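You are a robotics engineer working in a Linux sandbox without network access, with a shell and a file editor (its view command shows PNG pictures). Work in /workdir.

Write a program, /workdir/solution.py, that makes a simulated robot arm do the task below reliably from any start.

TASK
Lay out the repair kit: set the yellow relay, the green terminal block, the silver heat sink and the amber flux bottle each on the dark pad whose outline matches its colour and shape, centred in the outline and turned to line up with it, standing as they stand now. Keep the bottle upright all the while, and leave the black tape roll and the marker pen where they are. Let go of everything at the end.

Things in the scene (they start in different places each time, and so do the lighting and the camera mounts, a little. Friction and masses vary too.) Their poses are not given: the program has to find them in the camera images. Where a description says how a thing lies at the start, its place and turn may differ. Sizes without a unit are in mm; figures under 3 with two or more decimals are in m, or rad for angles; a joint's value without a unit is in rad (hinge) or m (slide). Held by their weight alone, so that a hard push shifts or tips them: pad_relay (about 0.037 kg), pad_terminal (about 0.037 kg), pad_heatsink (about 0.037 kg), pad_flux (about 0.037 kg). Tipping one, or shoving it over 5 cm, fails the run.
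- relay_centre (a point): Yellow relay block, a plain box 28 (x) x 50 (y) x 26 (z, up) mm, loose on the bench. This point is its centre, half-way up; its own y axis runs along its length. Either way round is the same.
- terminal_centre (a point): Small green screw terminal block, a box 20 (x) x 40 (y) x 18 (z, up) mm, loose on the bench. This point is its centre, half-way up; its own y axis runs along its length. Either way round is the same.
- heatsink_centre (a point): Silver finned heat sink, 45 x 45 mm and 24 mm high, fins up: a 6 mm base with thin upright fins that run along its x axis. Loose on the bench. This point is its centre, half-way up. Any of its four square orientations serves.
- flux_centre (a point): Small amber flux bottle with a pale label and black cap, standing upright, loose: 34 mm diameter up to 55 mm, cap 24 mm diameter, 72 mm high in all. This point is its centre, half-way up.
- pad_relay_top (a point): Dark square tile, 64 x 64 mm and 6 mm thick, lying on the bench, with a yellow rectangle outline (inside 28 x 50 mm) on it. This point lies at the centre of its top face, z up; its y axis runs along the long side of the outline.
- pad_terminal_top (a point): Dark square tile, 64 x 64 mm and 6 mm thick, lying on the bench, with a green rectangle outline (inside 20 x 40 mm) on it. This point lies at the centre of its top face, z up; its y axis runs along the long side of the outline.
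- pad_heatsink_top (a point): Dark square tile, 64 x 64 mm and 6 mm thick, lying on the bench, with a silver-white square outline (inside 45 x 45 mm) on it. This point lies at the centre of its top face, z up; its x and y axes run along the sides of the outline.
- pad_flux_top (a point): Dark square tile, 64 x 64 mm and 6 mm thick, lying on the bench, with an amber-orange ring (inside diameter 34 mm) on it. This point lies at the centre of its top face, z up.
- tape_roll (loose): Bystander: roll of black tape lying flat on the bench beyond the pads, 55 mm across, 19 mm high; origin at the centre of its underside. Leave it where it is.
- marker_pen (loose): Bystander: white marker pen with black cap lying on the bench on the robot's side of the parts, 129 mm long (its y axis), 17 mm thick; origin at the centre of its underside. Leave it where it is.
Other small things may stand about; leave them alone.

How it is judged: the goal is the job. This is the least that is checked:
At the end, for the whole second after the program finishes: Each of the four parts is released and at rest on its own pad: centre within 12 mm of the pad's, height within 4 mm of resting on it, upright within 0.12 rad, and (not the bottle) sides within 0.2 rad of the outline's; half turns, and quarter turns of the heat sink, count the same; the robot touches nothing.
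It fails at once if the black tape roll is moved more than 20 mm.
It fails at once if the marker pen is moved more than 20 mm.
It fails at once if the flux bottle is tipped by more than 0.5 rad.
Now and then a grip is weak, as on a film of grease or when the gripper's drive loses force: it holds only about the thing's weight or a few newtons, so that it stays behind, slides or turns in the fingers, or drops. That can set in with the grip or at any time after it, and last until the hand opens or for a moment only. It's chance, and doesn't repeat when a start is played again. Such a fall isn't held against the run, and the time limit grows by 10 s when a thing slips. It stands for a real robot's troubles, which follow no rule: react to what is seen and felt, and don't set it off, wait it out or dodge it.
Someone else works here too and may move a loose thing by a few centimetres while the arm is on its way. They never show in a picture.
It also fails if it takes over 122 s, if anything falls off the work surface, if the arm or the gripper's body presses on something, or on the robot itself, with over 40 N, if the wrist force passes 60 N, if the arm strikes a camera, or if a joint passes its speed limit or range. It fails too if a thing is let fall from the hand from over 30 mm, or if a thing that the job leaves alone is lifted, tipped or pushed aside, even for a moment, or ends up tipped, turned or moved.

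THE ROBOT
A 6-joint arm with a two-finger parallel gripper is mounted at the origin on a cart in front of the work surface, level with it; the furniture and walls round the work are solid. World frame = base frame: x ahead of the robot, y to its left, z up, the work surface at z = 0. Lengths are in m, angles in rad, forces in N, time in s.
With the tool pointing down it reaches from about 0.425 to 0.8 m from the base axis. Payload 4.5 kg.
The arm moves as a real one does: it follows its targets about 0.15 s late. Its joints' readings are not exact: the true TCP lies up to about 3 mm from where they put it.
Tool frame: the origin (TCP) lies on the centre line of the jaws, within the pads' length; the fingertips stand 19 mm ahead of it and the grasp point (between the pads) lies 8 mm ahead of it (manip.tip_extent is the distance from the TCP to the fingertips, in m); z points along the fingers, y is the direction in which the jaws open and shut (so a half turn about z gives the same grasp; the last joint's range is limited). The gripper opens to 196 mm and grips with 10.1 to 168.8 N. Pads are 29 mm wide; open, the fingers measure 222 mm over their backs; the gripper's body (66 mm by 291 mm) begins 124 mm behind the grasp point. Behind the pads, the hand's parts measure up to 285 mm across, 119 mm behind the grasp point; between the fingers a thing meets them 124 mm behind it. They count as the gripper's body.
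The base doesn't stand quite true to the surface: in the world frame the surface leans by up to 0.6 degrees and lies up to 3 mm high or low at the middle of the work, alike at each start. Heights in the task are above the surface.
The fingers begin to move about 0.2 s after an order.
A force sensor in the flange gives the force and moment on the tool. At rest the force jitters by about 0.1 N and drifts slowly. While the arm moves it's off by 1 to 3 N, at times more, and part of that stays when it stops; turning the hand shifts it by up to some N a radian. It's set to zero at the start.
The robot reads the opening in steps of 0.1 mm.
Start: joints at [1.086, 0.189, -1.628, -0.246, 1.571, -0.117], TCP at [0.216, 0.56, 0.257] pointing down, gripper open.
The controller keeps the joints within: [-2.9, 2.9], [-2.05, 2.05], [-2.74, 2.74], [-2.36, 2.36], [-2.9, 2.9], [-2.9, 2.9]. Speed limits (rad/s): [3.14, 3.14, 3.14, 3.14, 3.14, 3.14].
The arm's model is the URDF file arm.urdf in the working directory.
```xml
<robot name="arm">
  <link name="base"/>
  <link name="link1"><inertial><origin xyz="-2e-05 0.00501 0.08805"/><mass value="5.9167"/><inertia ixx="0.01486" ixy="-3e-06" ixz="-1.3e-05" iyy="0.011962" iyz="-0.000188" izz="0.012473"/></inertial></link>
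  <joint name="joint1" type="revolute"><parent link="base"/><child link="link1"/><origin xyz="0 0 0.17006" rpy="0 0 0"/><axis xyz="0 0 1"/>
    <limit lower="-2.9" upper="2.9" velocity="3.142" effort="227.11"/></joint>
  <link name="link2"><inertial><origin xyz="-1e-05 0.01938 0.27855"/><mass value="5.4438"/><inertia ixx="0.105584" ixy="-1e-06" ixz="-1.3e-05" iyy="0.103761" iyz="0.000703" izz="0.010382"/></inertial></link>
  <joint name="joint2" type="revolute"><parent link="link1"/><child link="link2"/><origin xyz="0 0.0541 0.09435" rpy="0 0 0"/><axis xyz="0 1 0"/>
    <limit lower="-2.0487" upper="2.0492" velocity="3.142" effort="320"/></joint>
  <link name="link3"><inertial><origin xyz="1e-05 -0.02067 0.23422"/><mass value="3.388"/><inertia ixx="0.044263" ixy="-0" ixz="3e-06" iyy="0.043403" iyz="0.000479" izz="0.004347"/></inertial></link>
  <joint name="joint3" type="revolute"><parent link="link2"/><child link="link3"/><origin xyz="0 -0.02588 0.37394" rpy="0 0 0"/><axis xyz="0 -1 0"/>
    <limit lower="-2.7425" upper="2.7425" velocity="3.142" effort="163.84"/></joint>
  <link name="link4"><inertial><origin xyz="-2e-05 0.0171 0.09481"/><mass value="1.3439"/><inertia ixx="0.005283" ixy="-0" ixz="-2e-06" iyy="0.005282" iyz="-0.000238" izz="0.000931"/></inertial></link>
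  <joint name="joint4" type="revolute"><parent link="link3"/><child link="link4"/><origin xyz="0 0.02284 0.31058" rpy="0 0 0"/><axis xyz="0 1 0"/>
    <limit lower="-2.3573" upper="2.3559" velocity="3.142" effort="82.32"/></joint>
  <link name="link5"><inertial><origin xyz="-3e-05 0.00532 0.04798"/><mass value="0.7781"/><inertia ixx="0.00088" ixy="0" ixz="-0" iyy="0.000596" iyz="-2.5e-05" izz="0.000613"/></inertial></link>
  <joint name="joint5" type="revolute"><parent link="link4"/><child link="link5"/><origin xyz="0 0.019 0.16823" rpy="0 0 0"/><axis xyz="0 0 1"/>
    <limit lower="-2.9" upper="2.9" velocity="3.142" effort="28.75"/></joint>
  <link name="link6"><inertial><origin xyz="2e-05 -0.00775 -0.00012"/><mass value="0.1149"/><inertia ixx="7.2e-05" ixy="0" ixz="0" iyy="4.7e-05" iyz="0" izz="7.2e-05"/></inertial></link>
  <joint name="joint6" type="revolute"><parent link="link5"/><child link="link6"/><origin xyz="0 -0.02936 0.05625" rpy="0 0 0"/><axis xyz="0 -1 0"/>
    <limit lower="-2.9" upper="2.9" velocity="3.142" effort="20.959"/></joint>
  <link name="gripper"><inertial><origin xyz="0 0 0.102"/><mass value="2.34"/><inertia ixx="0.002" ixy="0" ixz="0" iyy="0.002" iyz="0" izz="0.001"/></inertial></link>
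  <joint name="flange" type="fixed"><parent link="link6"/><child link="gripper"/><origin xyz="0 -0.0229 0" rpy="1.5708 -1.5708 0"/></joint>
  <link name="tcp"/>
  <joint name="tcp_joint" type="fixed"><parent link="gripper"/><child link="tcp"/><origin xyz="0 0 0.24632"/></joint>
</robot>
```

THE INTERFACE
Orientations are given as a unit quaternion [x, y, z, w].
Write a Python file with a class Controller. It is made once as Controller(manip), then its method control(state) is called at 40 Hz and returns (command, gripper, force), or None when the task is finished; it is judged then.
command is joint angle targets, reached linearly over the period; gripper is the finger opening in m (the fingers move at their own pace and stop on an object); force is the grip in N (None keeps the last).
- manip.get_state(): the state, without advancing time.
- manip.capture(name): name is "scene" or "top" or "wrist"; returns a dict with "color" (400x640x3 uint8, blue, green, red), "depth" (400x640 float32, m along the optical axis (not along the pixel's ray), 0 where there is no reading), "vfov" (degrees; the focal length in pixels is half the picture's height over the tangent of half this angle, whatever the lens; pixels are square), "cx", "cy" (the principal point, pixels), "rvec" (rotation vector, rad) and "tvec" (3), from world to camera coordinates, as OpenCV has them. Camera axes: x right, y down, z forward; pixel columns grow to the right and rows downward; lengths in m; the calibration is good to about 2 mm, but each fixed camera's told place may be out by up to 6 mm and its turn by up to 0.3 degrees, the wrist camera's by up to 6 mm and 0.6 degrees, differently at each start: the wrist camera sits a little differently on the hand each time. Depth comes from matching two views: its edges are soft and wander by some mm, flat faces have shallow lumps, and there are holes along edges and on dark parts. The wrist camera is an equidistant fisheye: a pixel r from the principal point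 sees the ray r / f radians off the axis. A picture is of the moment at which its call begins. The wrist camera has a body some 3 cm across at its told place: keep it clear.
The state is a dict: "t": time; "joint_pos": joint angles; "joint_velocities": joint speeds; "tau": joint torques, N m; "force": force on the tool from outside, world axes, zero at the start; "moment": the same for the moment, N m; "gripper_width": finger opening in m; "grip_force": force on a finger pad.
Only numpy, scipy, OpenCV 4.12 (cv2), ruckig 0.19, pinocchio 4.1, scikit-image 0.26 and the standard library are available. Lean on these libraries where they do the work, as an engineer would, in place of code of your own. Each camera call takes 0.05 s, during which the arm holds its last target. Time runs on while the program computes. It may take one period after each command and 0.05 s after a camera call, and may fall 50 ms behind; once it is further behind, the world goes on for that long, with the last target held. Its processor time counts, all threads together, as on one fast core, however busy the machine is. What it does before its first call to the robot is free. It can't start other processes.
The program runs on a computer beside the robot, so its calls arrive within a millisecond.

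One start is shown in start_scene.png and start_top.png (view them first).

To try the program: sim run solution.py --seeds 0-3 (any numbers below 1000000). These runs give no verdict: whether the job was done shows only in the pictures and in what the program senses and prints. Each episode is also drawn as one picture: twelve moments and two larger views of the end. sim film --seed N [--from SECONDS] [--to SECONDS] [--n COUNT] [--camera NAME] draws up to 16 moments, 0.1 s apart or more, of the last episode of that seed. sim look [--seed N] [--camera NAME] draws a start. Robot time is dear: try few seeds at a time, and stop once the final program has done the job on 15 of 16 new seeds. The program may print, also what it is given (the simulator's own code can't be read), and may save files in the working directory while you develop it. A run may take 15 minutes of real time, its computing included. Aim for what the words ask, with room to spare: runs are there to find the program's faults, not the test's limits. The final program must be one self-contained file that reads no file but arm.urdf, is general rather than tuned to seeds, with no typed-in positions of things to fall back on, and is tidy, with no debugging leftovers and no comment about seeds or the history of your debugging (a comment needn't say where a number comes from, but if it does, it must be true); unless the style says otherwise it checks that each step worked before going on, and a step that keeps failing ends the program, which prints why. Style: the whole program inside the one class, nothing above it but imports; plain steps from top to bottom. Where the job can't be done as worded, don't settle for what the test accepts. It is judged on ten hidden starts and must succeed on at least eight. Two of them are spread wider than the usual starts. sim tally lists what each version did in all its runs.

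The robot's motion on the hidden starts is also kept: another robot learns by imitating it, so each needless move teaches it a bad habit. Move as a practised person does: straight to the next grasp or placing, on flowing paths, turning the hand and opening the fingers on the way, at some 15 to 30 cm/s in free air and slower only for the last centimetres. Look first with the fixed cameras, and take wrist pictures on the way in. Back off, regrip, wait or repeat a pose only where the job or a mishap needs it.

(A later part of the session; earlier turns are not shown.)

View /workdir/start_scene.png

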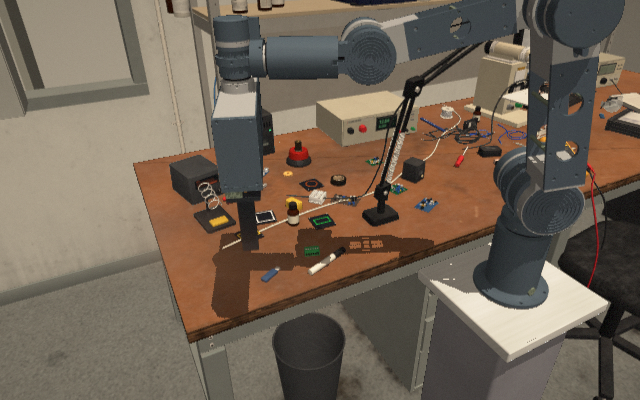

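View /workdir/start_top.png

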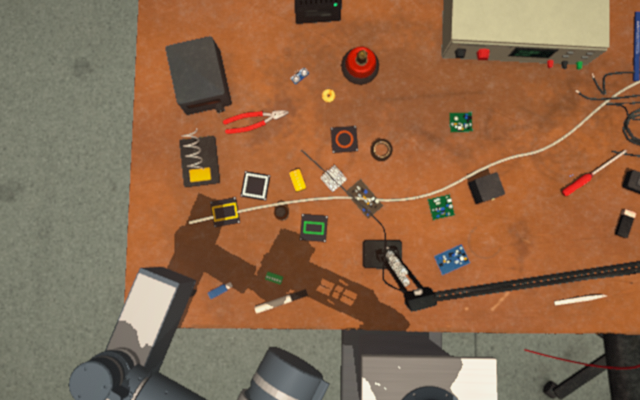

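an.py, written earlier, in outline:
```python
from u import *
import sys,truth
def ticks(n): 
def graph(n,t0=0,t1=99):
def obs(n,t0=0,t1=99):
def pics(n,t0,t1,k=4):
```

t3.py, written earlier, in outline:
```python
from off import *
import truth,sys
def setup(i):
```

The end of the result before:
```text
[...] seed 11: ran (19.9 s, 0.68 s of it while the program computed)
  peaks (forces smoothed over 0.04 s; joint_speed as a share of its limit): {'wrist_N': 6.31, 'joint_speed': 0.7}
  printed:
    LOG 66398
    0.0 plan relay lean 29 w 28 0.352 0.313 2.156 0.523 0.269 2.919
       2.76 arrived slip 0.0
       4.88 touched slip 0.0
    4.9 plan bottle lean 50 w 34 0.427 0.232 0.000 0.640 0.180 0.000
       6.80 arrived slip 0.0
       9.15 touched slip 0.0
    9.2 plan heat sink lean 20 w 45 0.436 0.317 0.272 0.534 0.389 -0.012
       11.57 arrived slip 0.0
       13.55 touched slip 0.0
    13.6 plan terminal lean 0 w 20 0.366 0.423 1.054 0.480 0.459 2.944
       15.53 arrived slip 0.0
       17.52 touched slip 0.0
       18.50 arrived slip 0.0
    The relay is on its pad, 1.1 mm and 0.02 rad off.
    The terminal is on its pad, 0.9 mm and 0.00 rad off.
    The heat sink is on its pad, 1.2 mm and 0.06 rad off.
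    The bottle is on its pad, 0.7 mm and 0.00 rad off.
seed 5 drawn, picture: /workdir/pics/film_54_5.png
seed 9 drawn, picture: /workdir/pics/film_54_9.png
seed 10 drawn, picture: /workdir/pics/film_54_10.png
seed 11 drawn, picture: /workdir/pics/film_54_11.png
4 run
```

```bash
cd /workdir && export OMP_NUM_THREADS=1 OPENBLAS_NUM_THREADS=1 && ls runs && python3 -c "
from an import *
graph(34072,5,16);a=cv2.imread('m.png');graph(84387,4,15);cv2.imwrite('m.png',np.vstack([a,cv2.imread('m.png')]))"
```

View /workdir/m.png

View /workdir/pics/film_54_9.png

```text
34072.pkl
34072.pklx
34072.pklxx
58148.pkl
58148.pklx
66398.pkl
66398.pklx
84387.pkl
84387.pklx
```

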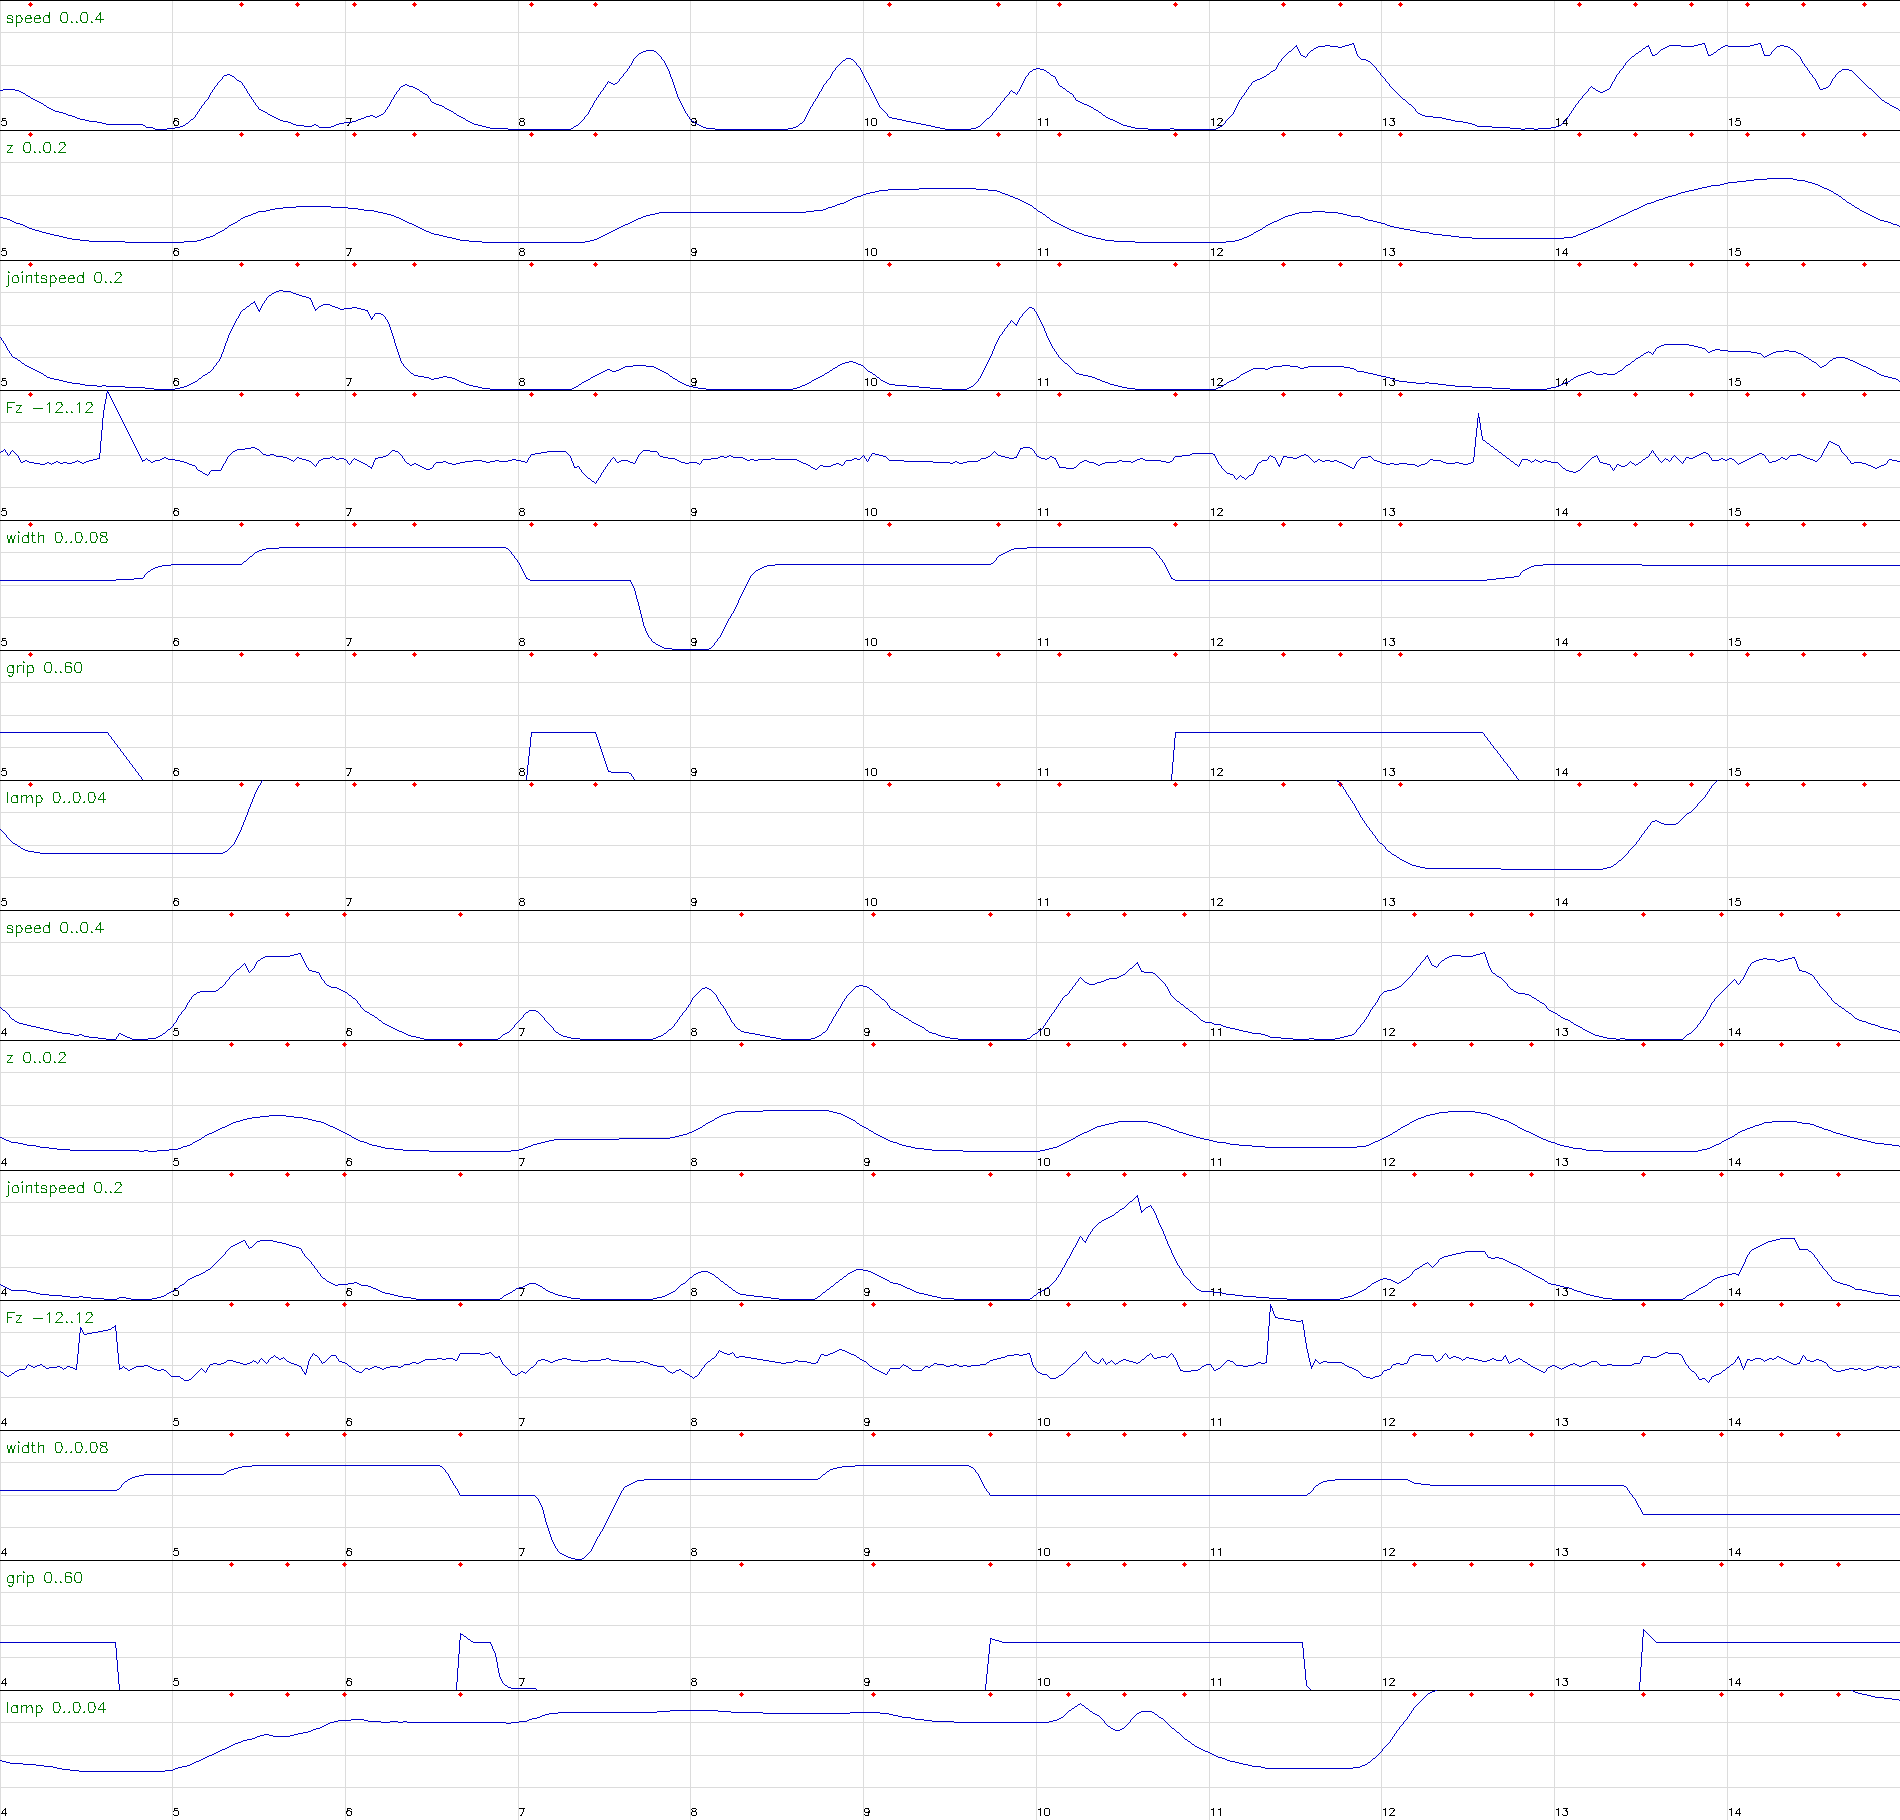

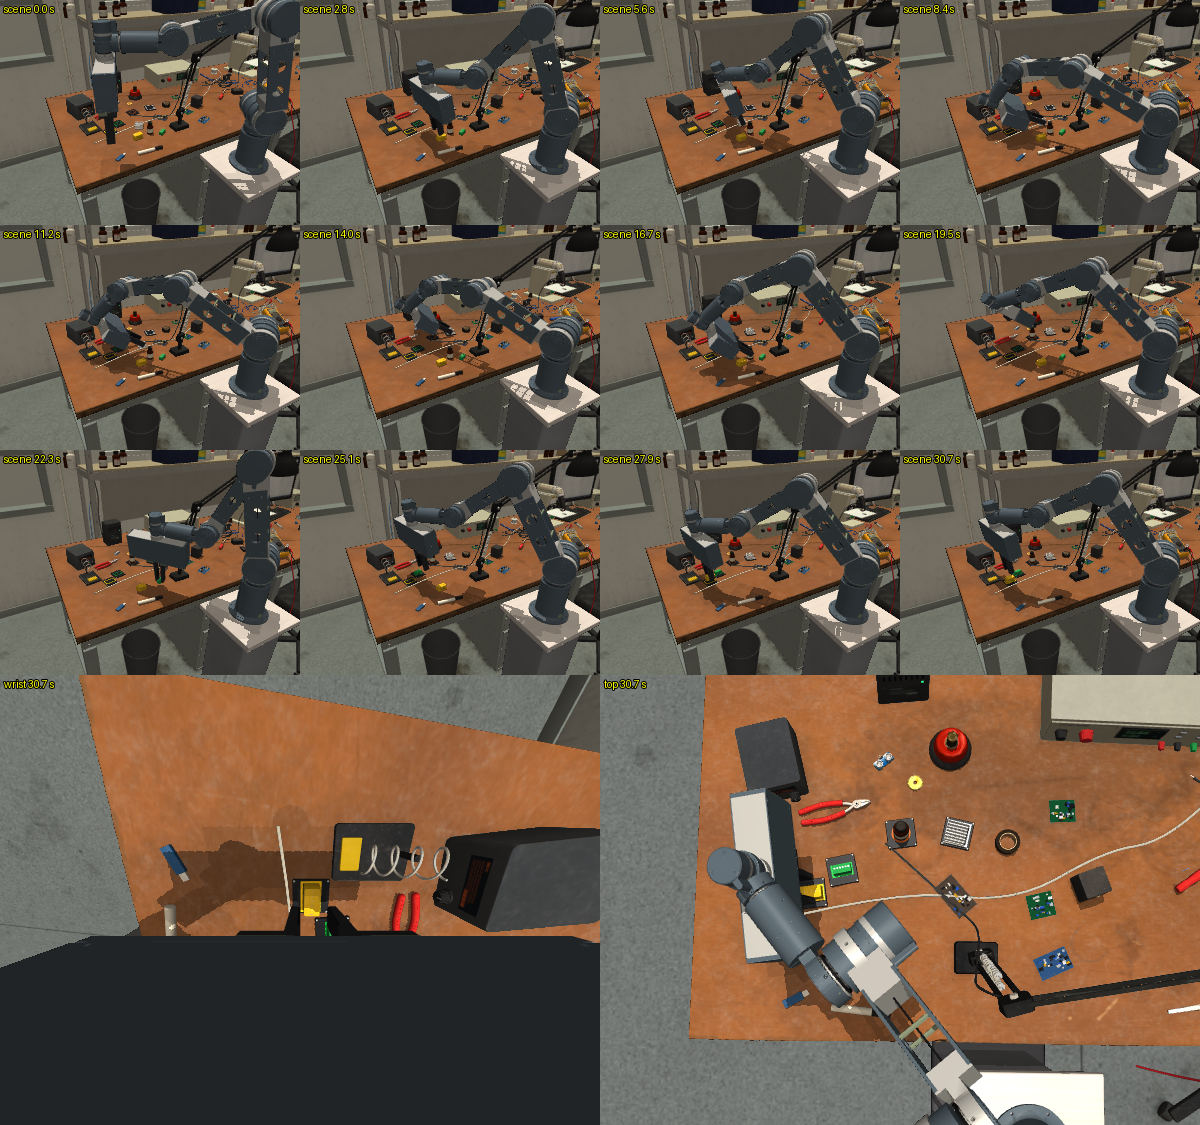

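```bash
cd /workdir && export OMP_NUM_THREADS=1 OPENBLAS_NUM_THREADS=1 && cat > t8.py <<'E'
from t3 import *
import pickle
P=[]
im=np.full((900,1000,3),255,'u1')
def px(p): return (int((.7-p[1])*1400),int((.85-p[0])*1400))
for i in range(32):
    c=setup(i);P.append([t.place.copy() for t in c.things])
    if i<6:
        for p in c.low_obstacles[::3]: cv2.circle(im,px(p),1,(200,200,200),-1)
        for p in c.tall_obstacles[::3]: cv2.circle(im,px(p),1,(150,120,120),-1)
P=np.array(P);pickle.dump(P,open('places.pkl','wb'))
cols=[(0,200,230),(0,160,0),(120,120,120),(0,80,200)]
for row in P:
    for k,p in enumerate(row):
        if k<4: cv2.drawMarker(im,px(p),cols[k],cv2.MARKER_SQUARE,9,2)
        else: cv2.circle(im,px(p),4,cols[k-4],-1)
for v in np.arange(0,.9,.1): cv2.putText(im,'%.1f'%v,px((v,.7)),0,.4,0);cv2.putText(im,'%.1f'%v,px((.22,v)),0,.4,0)
cv2.imwrite('m.png',im)
E
python3 t8.py
```

View /workdir/m.png

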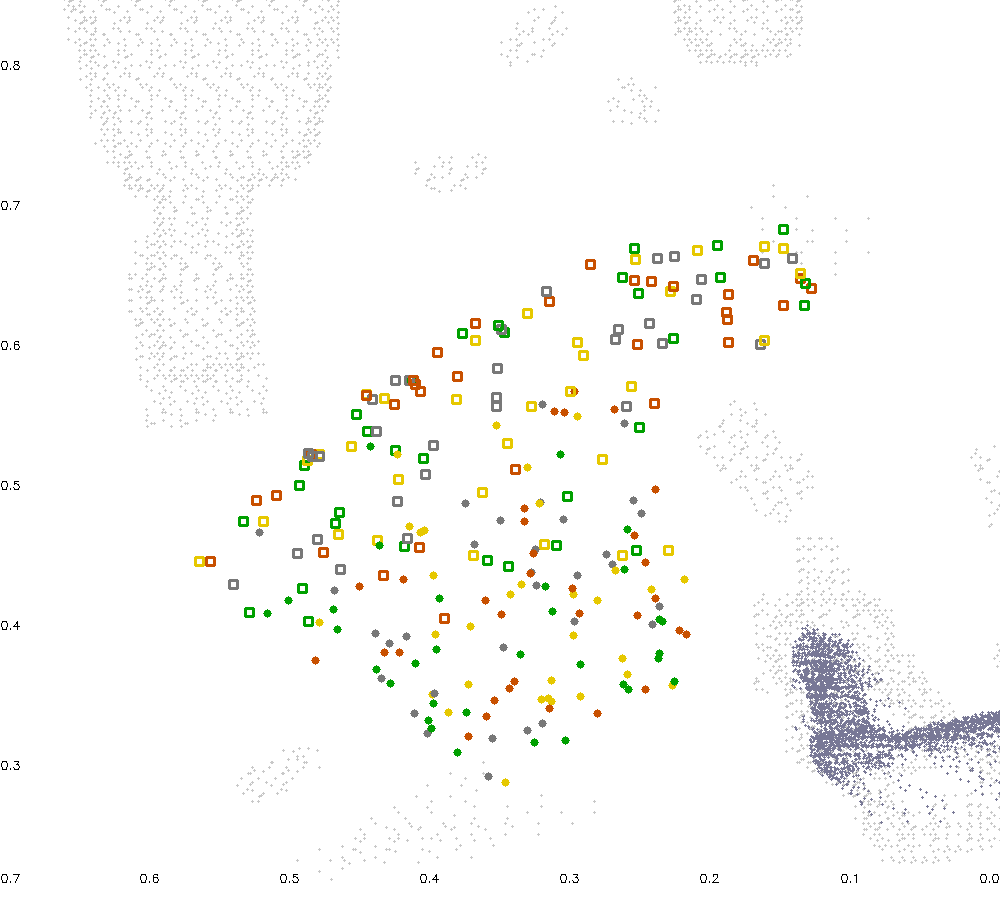

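```bash
cd /workdir && export OMP_NUM_THREADS=1 OPENBLAS_NUM_THREADS=1 && cat > t9.py <<'E'
from t3 import *
import pickle,sys
from scipy.spatial import cKDTree
from multiprocessing import Pool
P=pickle.load(open('places.pkl','rb'))
def one(i):
    c=setup(i);rng=np.random.default_rng(i);tree=cKDTree(c.low_obstacles[:,:2]);done=[]
    for k,t in enumerate(c.things):
        pool=P[:,:4] if k<4 else P[:,4:];pool=pool.reshape(-1,4);m=pool[:,:2].mean(0)
        for _ in range(2000):
            p=pool[rng.integers(len(pool))];xy=m+(p[:2]-m)*1.3+rng.normal(0,.01,2)
            if .42<np.hypot(*xy)<.75 and tree.query(xy)[0]>(.055 if k<4 else .05) and all(np.hypot(*(xy-d))>(.095 if k<4 else .085) for d in done): break
        done.append(xy);t.place[:2]=xy
        t.place[3]=(rng.uniform(-.35,.35) if k<4 else rng.uniform(0,np.pi))*bool(t.turn)
    start=[t.place.copy() for t in c.things]
    try: o,w,T=dry(c);return '%d %.0fs %s skew %s'%(i,T,' | '.join(o),[p.pad.skew for p in c.parts if p.pad.skew])
    except RuntimeError as e:
        return '%d FAIL %s '%(i,e)+' '.join('%s %s->%s'%(p.name,p.place[[0,1,3]].round(2),p.pad.place[[0,1,3]].round(2)) for p in c.parts if not c.is_placed(p))
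if __name__=='__main__':
    with Pool(4) as p:
        for r in p.imap(one,range(32)): print(r[:270])
E
nproc; python3 t9.py
```

```text
1
0 17s bott L20 w34 y44>29 1.7+2.1s c15 [208] | rela L25 w28 y20>106 1.5+1.4s c9 [103] | term L20 w20 y117>70 1.1+1.5s c33 [71] | heat L29 w45 y76>91 1.2+1.9s c18 [36] skew []
1 23s heat L25 w45 y112>88 1.5+1.9s c18 [184] | term L59o w20 y40>103 1.6+1.9s c9 [213] | bott L0 w34 y104>90 2.4+1.3s c9 [158] | rela* L29 w50 y87>46 1.7+1.1s c24 [160] | rela L20 w28 y136>107 1.4+2.0s c14 [60] skew []
2 17s rela L50 w28 y25>99 2.1+1.3s c8 [183] | term L14 w20 y151>108 1.4+1.2s c26 [168] | bott L14 w34 y105>149 1.2+2.1s c16 [112] | heat L0 w45 y186>197 1.5+1.2s c73 [35] skew []
3 FAIL the arm cannot move the terminal without hitting something terminal [0.45 0.24 2.93]->[0.7  0.06 0.01]
4 FAIL the arm cannot move the terminal without hitting something terminal [0.46 0.23 0.54]->[0.67 0.07 0.21]
5 FAIL the arm cannot move the relay without hitting something relay [0.43 0.5  0.74]->[ 0.66  0.06 -0.15]
6 18s rela L20 w50 y79>174 1.9+1.8s c14 [277] | bott L55 w34 y135>120 1.6+2.1s c16 [170] | heat L35 w45 y130>95 1.5+1.4s c9 [72] | term L0 w20 y139>74 1.4+1.6s c25 [61] skew []
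7 18s bott L0 w34 y44>59 2.0+1.5s c36 [141] | rela L67o w28 y20>104 2.0+2.4s c14 [135] | term L45 w40 y92>-1 1.2+1.5s c14 [77] | heat L14 w45 y66>80 1.4+1.4s c15 [33] skew []
8 19s rela L10 w28 y-8>101 1.5+1.7s c21 [228] | bott L29 w34 y105>45 1.7+1.5s c13 [234] | heat L25 w45 y99>77 1.8+1.4s c18 [141] | term L70o w20 y155>94 1.5+3.1s c7 [293] skew [0.1]
9 19s heat L20 w45 y122>171 1.9+1.8s c58 [196] | bott L20 w34 y119>119 1.9+1.6s c15 [186] | rela L29 w28 y17>101 1.5+1.5s c7 [93] | term L55 w20 y129>109 1.3+2.3s c18 [82] skew []
10 FAIL the arm cannot move the bottle without hitting something bottle [0.4  0.36 0.  ]->[ 0.67  0.06 -0.  ]
11 FAIL the arm cannot move the bottle without hitting something bottle [0.61 0.25 0.  ]->[ 0.69  0.06 -0.  ]
12 FAIL the arm cannot move the heat sink without hitting something heat sink [0.41 0.56 2.5 ]->[ 0.67  0.07 -0.35]
13 18s heat L45 w45 y77>73 2.2+1.4s c24 [173] | term L14 w20 y130>109 2.1+1.2s c19 [160] | rela L29 w50 y132>170 1.2+2.0s c20 [113] | bott L0 w34 y165>149 1.3+1.4s c30 [87] skew []
14 FAIL the arm cannot move the heat sink without hitting something heat sink [0.31 0.3  1.11]->[0.68 0.07 0.1 ]
15 FAIL the arm cannot move the relay without hitting something relay [0.37 0.44 1.85]->[ 0.7   0.1  -0.32]
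16 FAIL the arm cannot move the relay without hitting something relay [0.43 0.29 1.83]->[ 0.71  0.09 -0.11]
17 18s term L0 w20 y132>70 1.5+1.4s c56 [216] | heat L0 w45 y92>76 1.8+2.0s c15 [310] | bott L20 w34 y90>75 1.4+1.5s c21 [173] | rela L64 w28 y126>85 1.4+2.3s c18 [88] skew []
18 22s rela L14 w50 y71>182 2.1+1.7s c12 [211] | heat L29 w45 y128>160 1.3+2.2s c10 [297] | term* L0 w20 y161>128 1.1+0.9s c27 [257] | bott L25 w34 y149>134 1.3+1.6s c22 [165] | term L40 w20 y128>99 1.6+2.0s c15 [61] skew []
19 18s rela L29 w50 y77>8 2.3+1.6s c9 [163] | term L50 w20 y10>106 1.2+2.3s c16 [155] | heat L25 w45 y92>94 1.1+1.5s c16 [102] | bott L14 w34 y90>135 1.3+1.7s c34 [76] skew []
20 FAIL the arm cannot move the heat sink without hitting something heat sink [0.51 0.3  0.77]->[ 0.68  0.11 -0.35]
21 FAIL the arm cannot move the relay without hitting something relay [0.35 0.41 1.91]->[ 0.71  0.08 -0.29]
22 17s rela L14 w28 y74>96 1.6+1.7s c21 [164] | heat L35 w45 y81>0 1.1+2.1s c15 [217] | bott L35 w34 y14>29 1.3+2.1s c16 [137] | term L20 w40 y40>2 1.3+1.2s c16 [58] skew []
23 FAIL the arm cannot move the terminal without hitting something terminal [0.58 0.46 1.99]->[ 0.67  0.06 -0.02]
24 FAIL the arm cannot move the terminal without hitting something terminal [0.36 0.53 0.71]->[0.73 0.07 0.22]
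25 17s bott L20 w34 y59>59 1.5+1.4s c28 [173] | term L0 w20 y107>109 1.4+1.4s c15 [122] | rela L29 w28 y103>84 1.2+2.0s c16 [63] | heat L40 w45 y23>100 1.3+1.7s c13 [73] skew []
26 17s heat L50 w45 y90>103 1.6+2.2s c17 [146] | rela L14 w28 y101>92 1.3+1.3s c17 [125] | term L45 w40 y51>-11 1.7+1.2s c11 [105] | bott L35 w34 y14>-30 1.3+1.8s c11 [87] skew []
27 23s term L0 w20 y-9>70 1.6+1.6s c36 [222] | bott L29 w34 y74>89 2.0+1.2s c29 [184] | rela* L45 w50 y56>21 2.0+1.8s c16 [996] | rela L10 w28 y111>82 1.6+1.5s c15 [94] | heat L59 w45 y130>95 1.3+2.1s c21 [62] skew []
28 17s term L29 w20 y89>101 1.7+1.5s c15 [156] | rela L0 w28 y105>83 1.6+1.5s c14 [156] | bott L0 w34 y74>74 1.4+1.3s c13 [113] | heat L29 w45 y86>102 1.4+1.4s c19 [39] skew []
29 FAIL the arm cannot move the relay without hitting something relay [0.5  0.41 0.23]->[ 0.7   0.11 -0.16]
30 18s term L0 w20 y137>89 1.6+1.5s c48 [193] | rela L10 w28 y147>79 1.8+1.8s c27 [170] | heat L45 w45 y31>99 1.9+1.9s c17 [153] | bott L35 w34 y104>59 1.3+2.0s c8 [150] skew []
31 22s term L20 w20 y17>109 1.6+1.5s c25 [186] | heat* L35 w45 y77>82 1.2+1.5s c19 [375] | heat L14 w45 y82>82 1.0+1.2s c62 [146] | rela L25 w28 y34>109 1.3+1.9s c15 [133] | bott L55 w34 y59>90 2.3+2.1s c19 [96] skew []
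```

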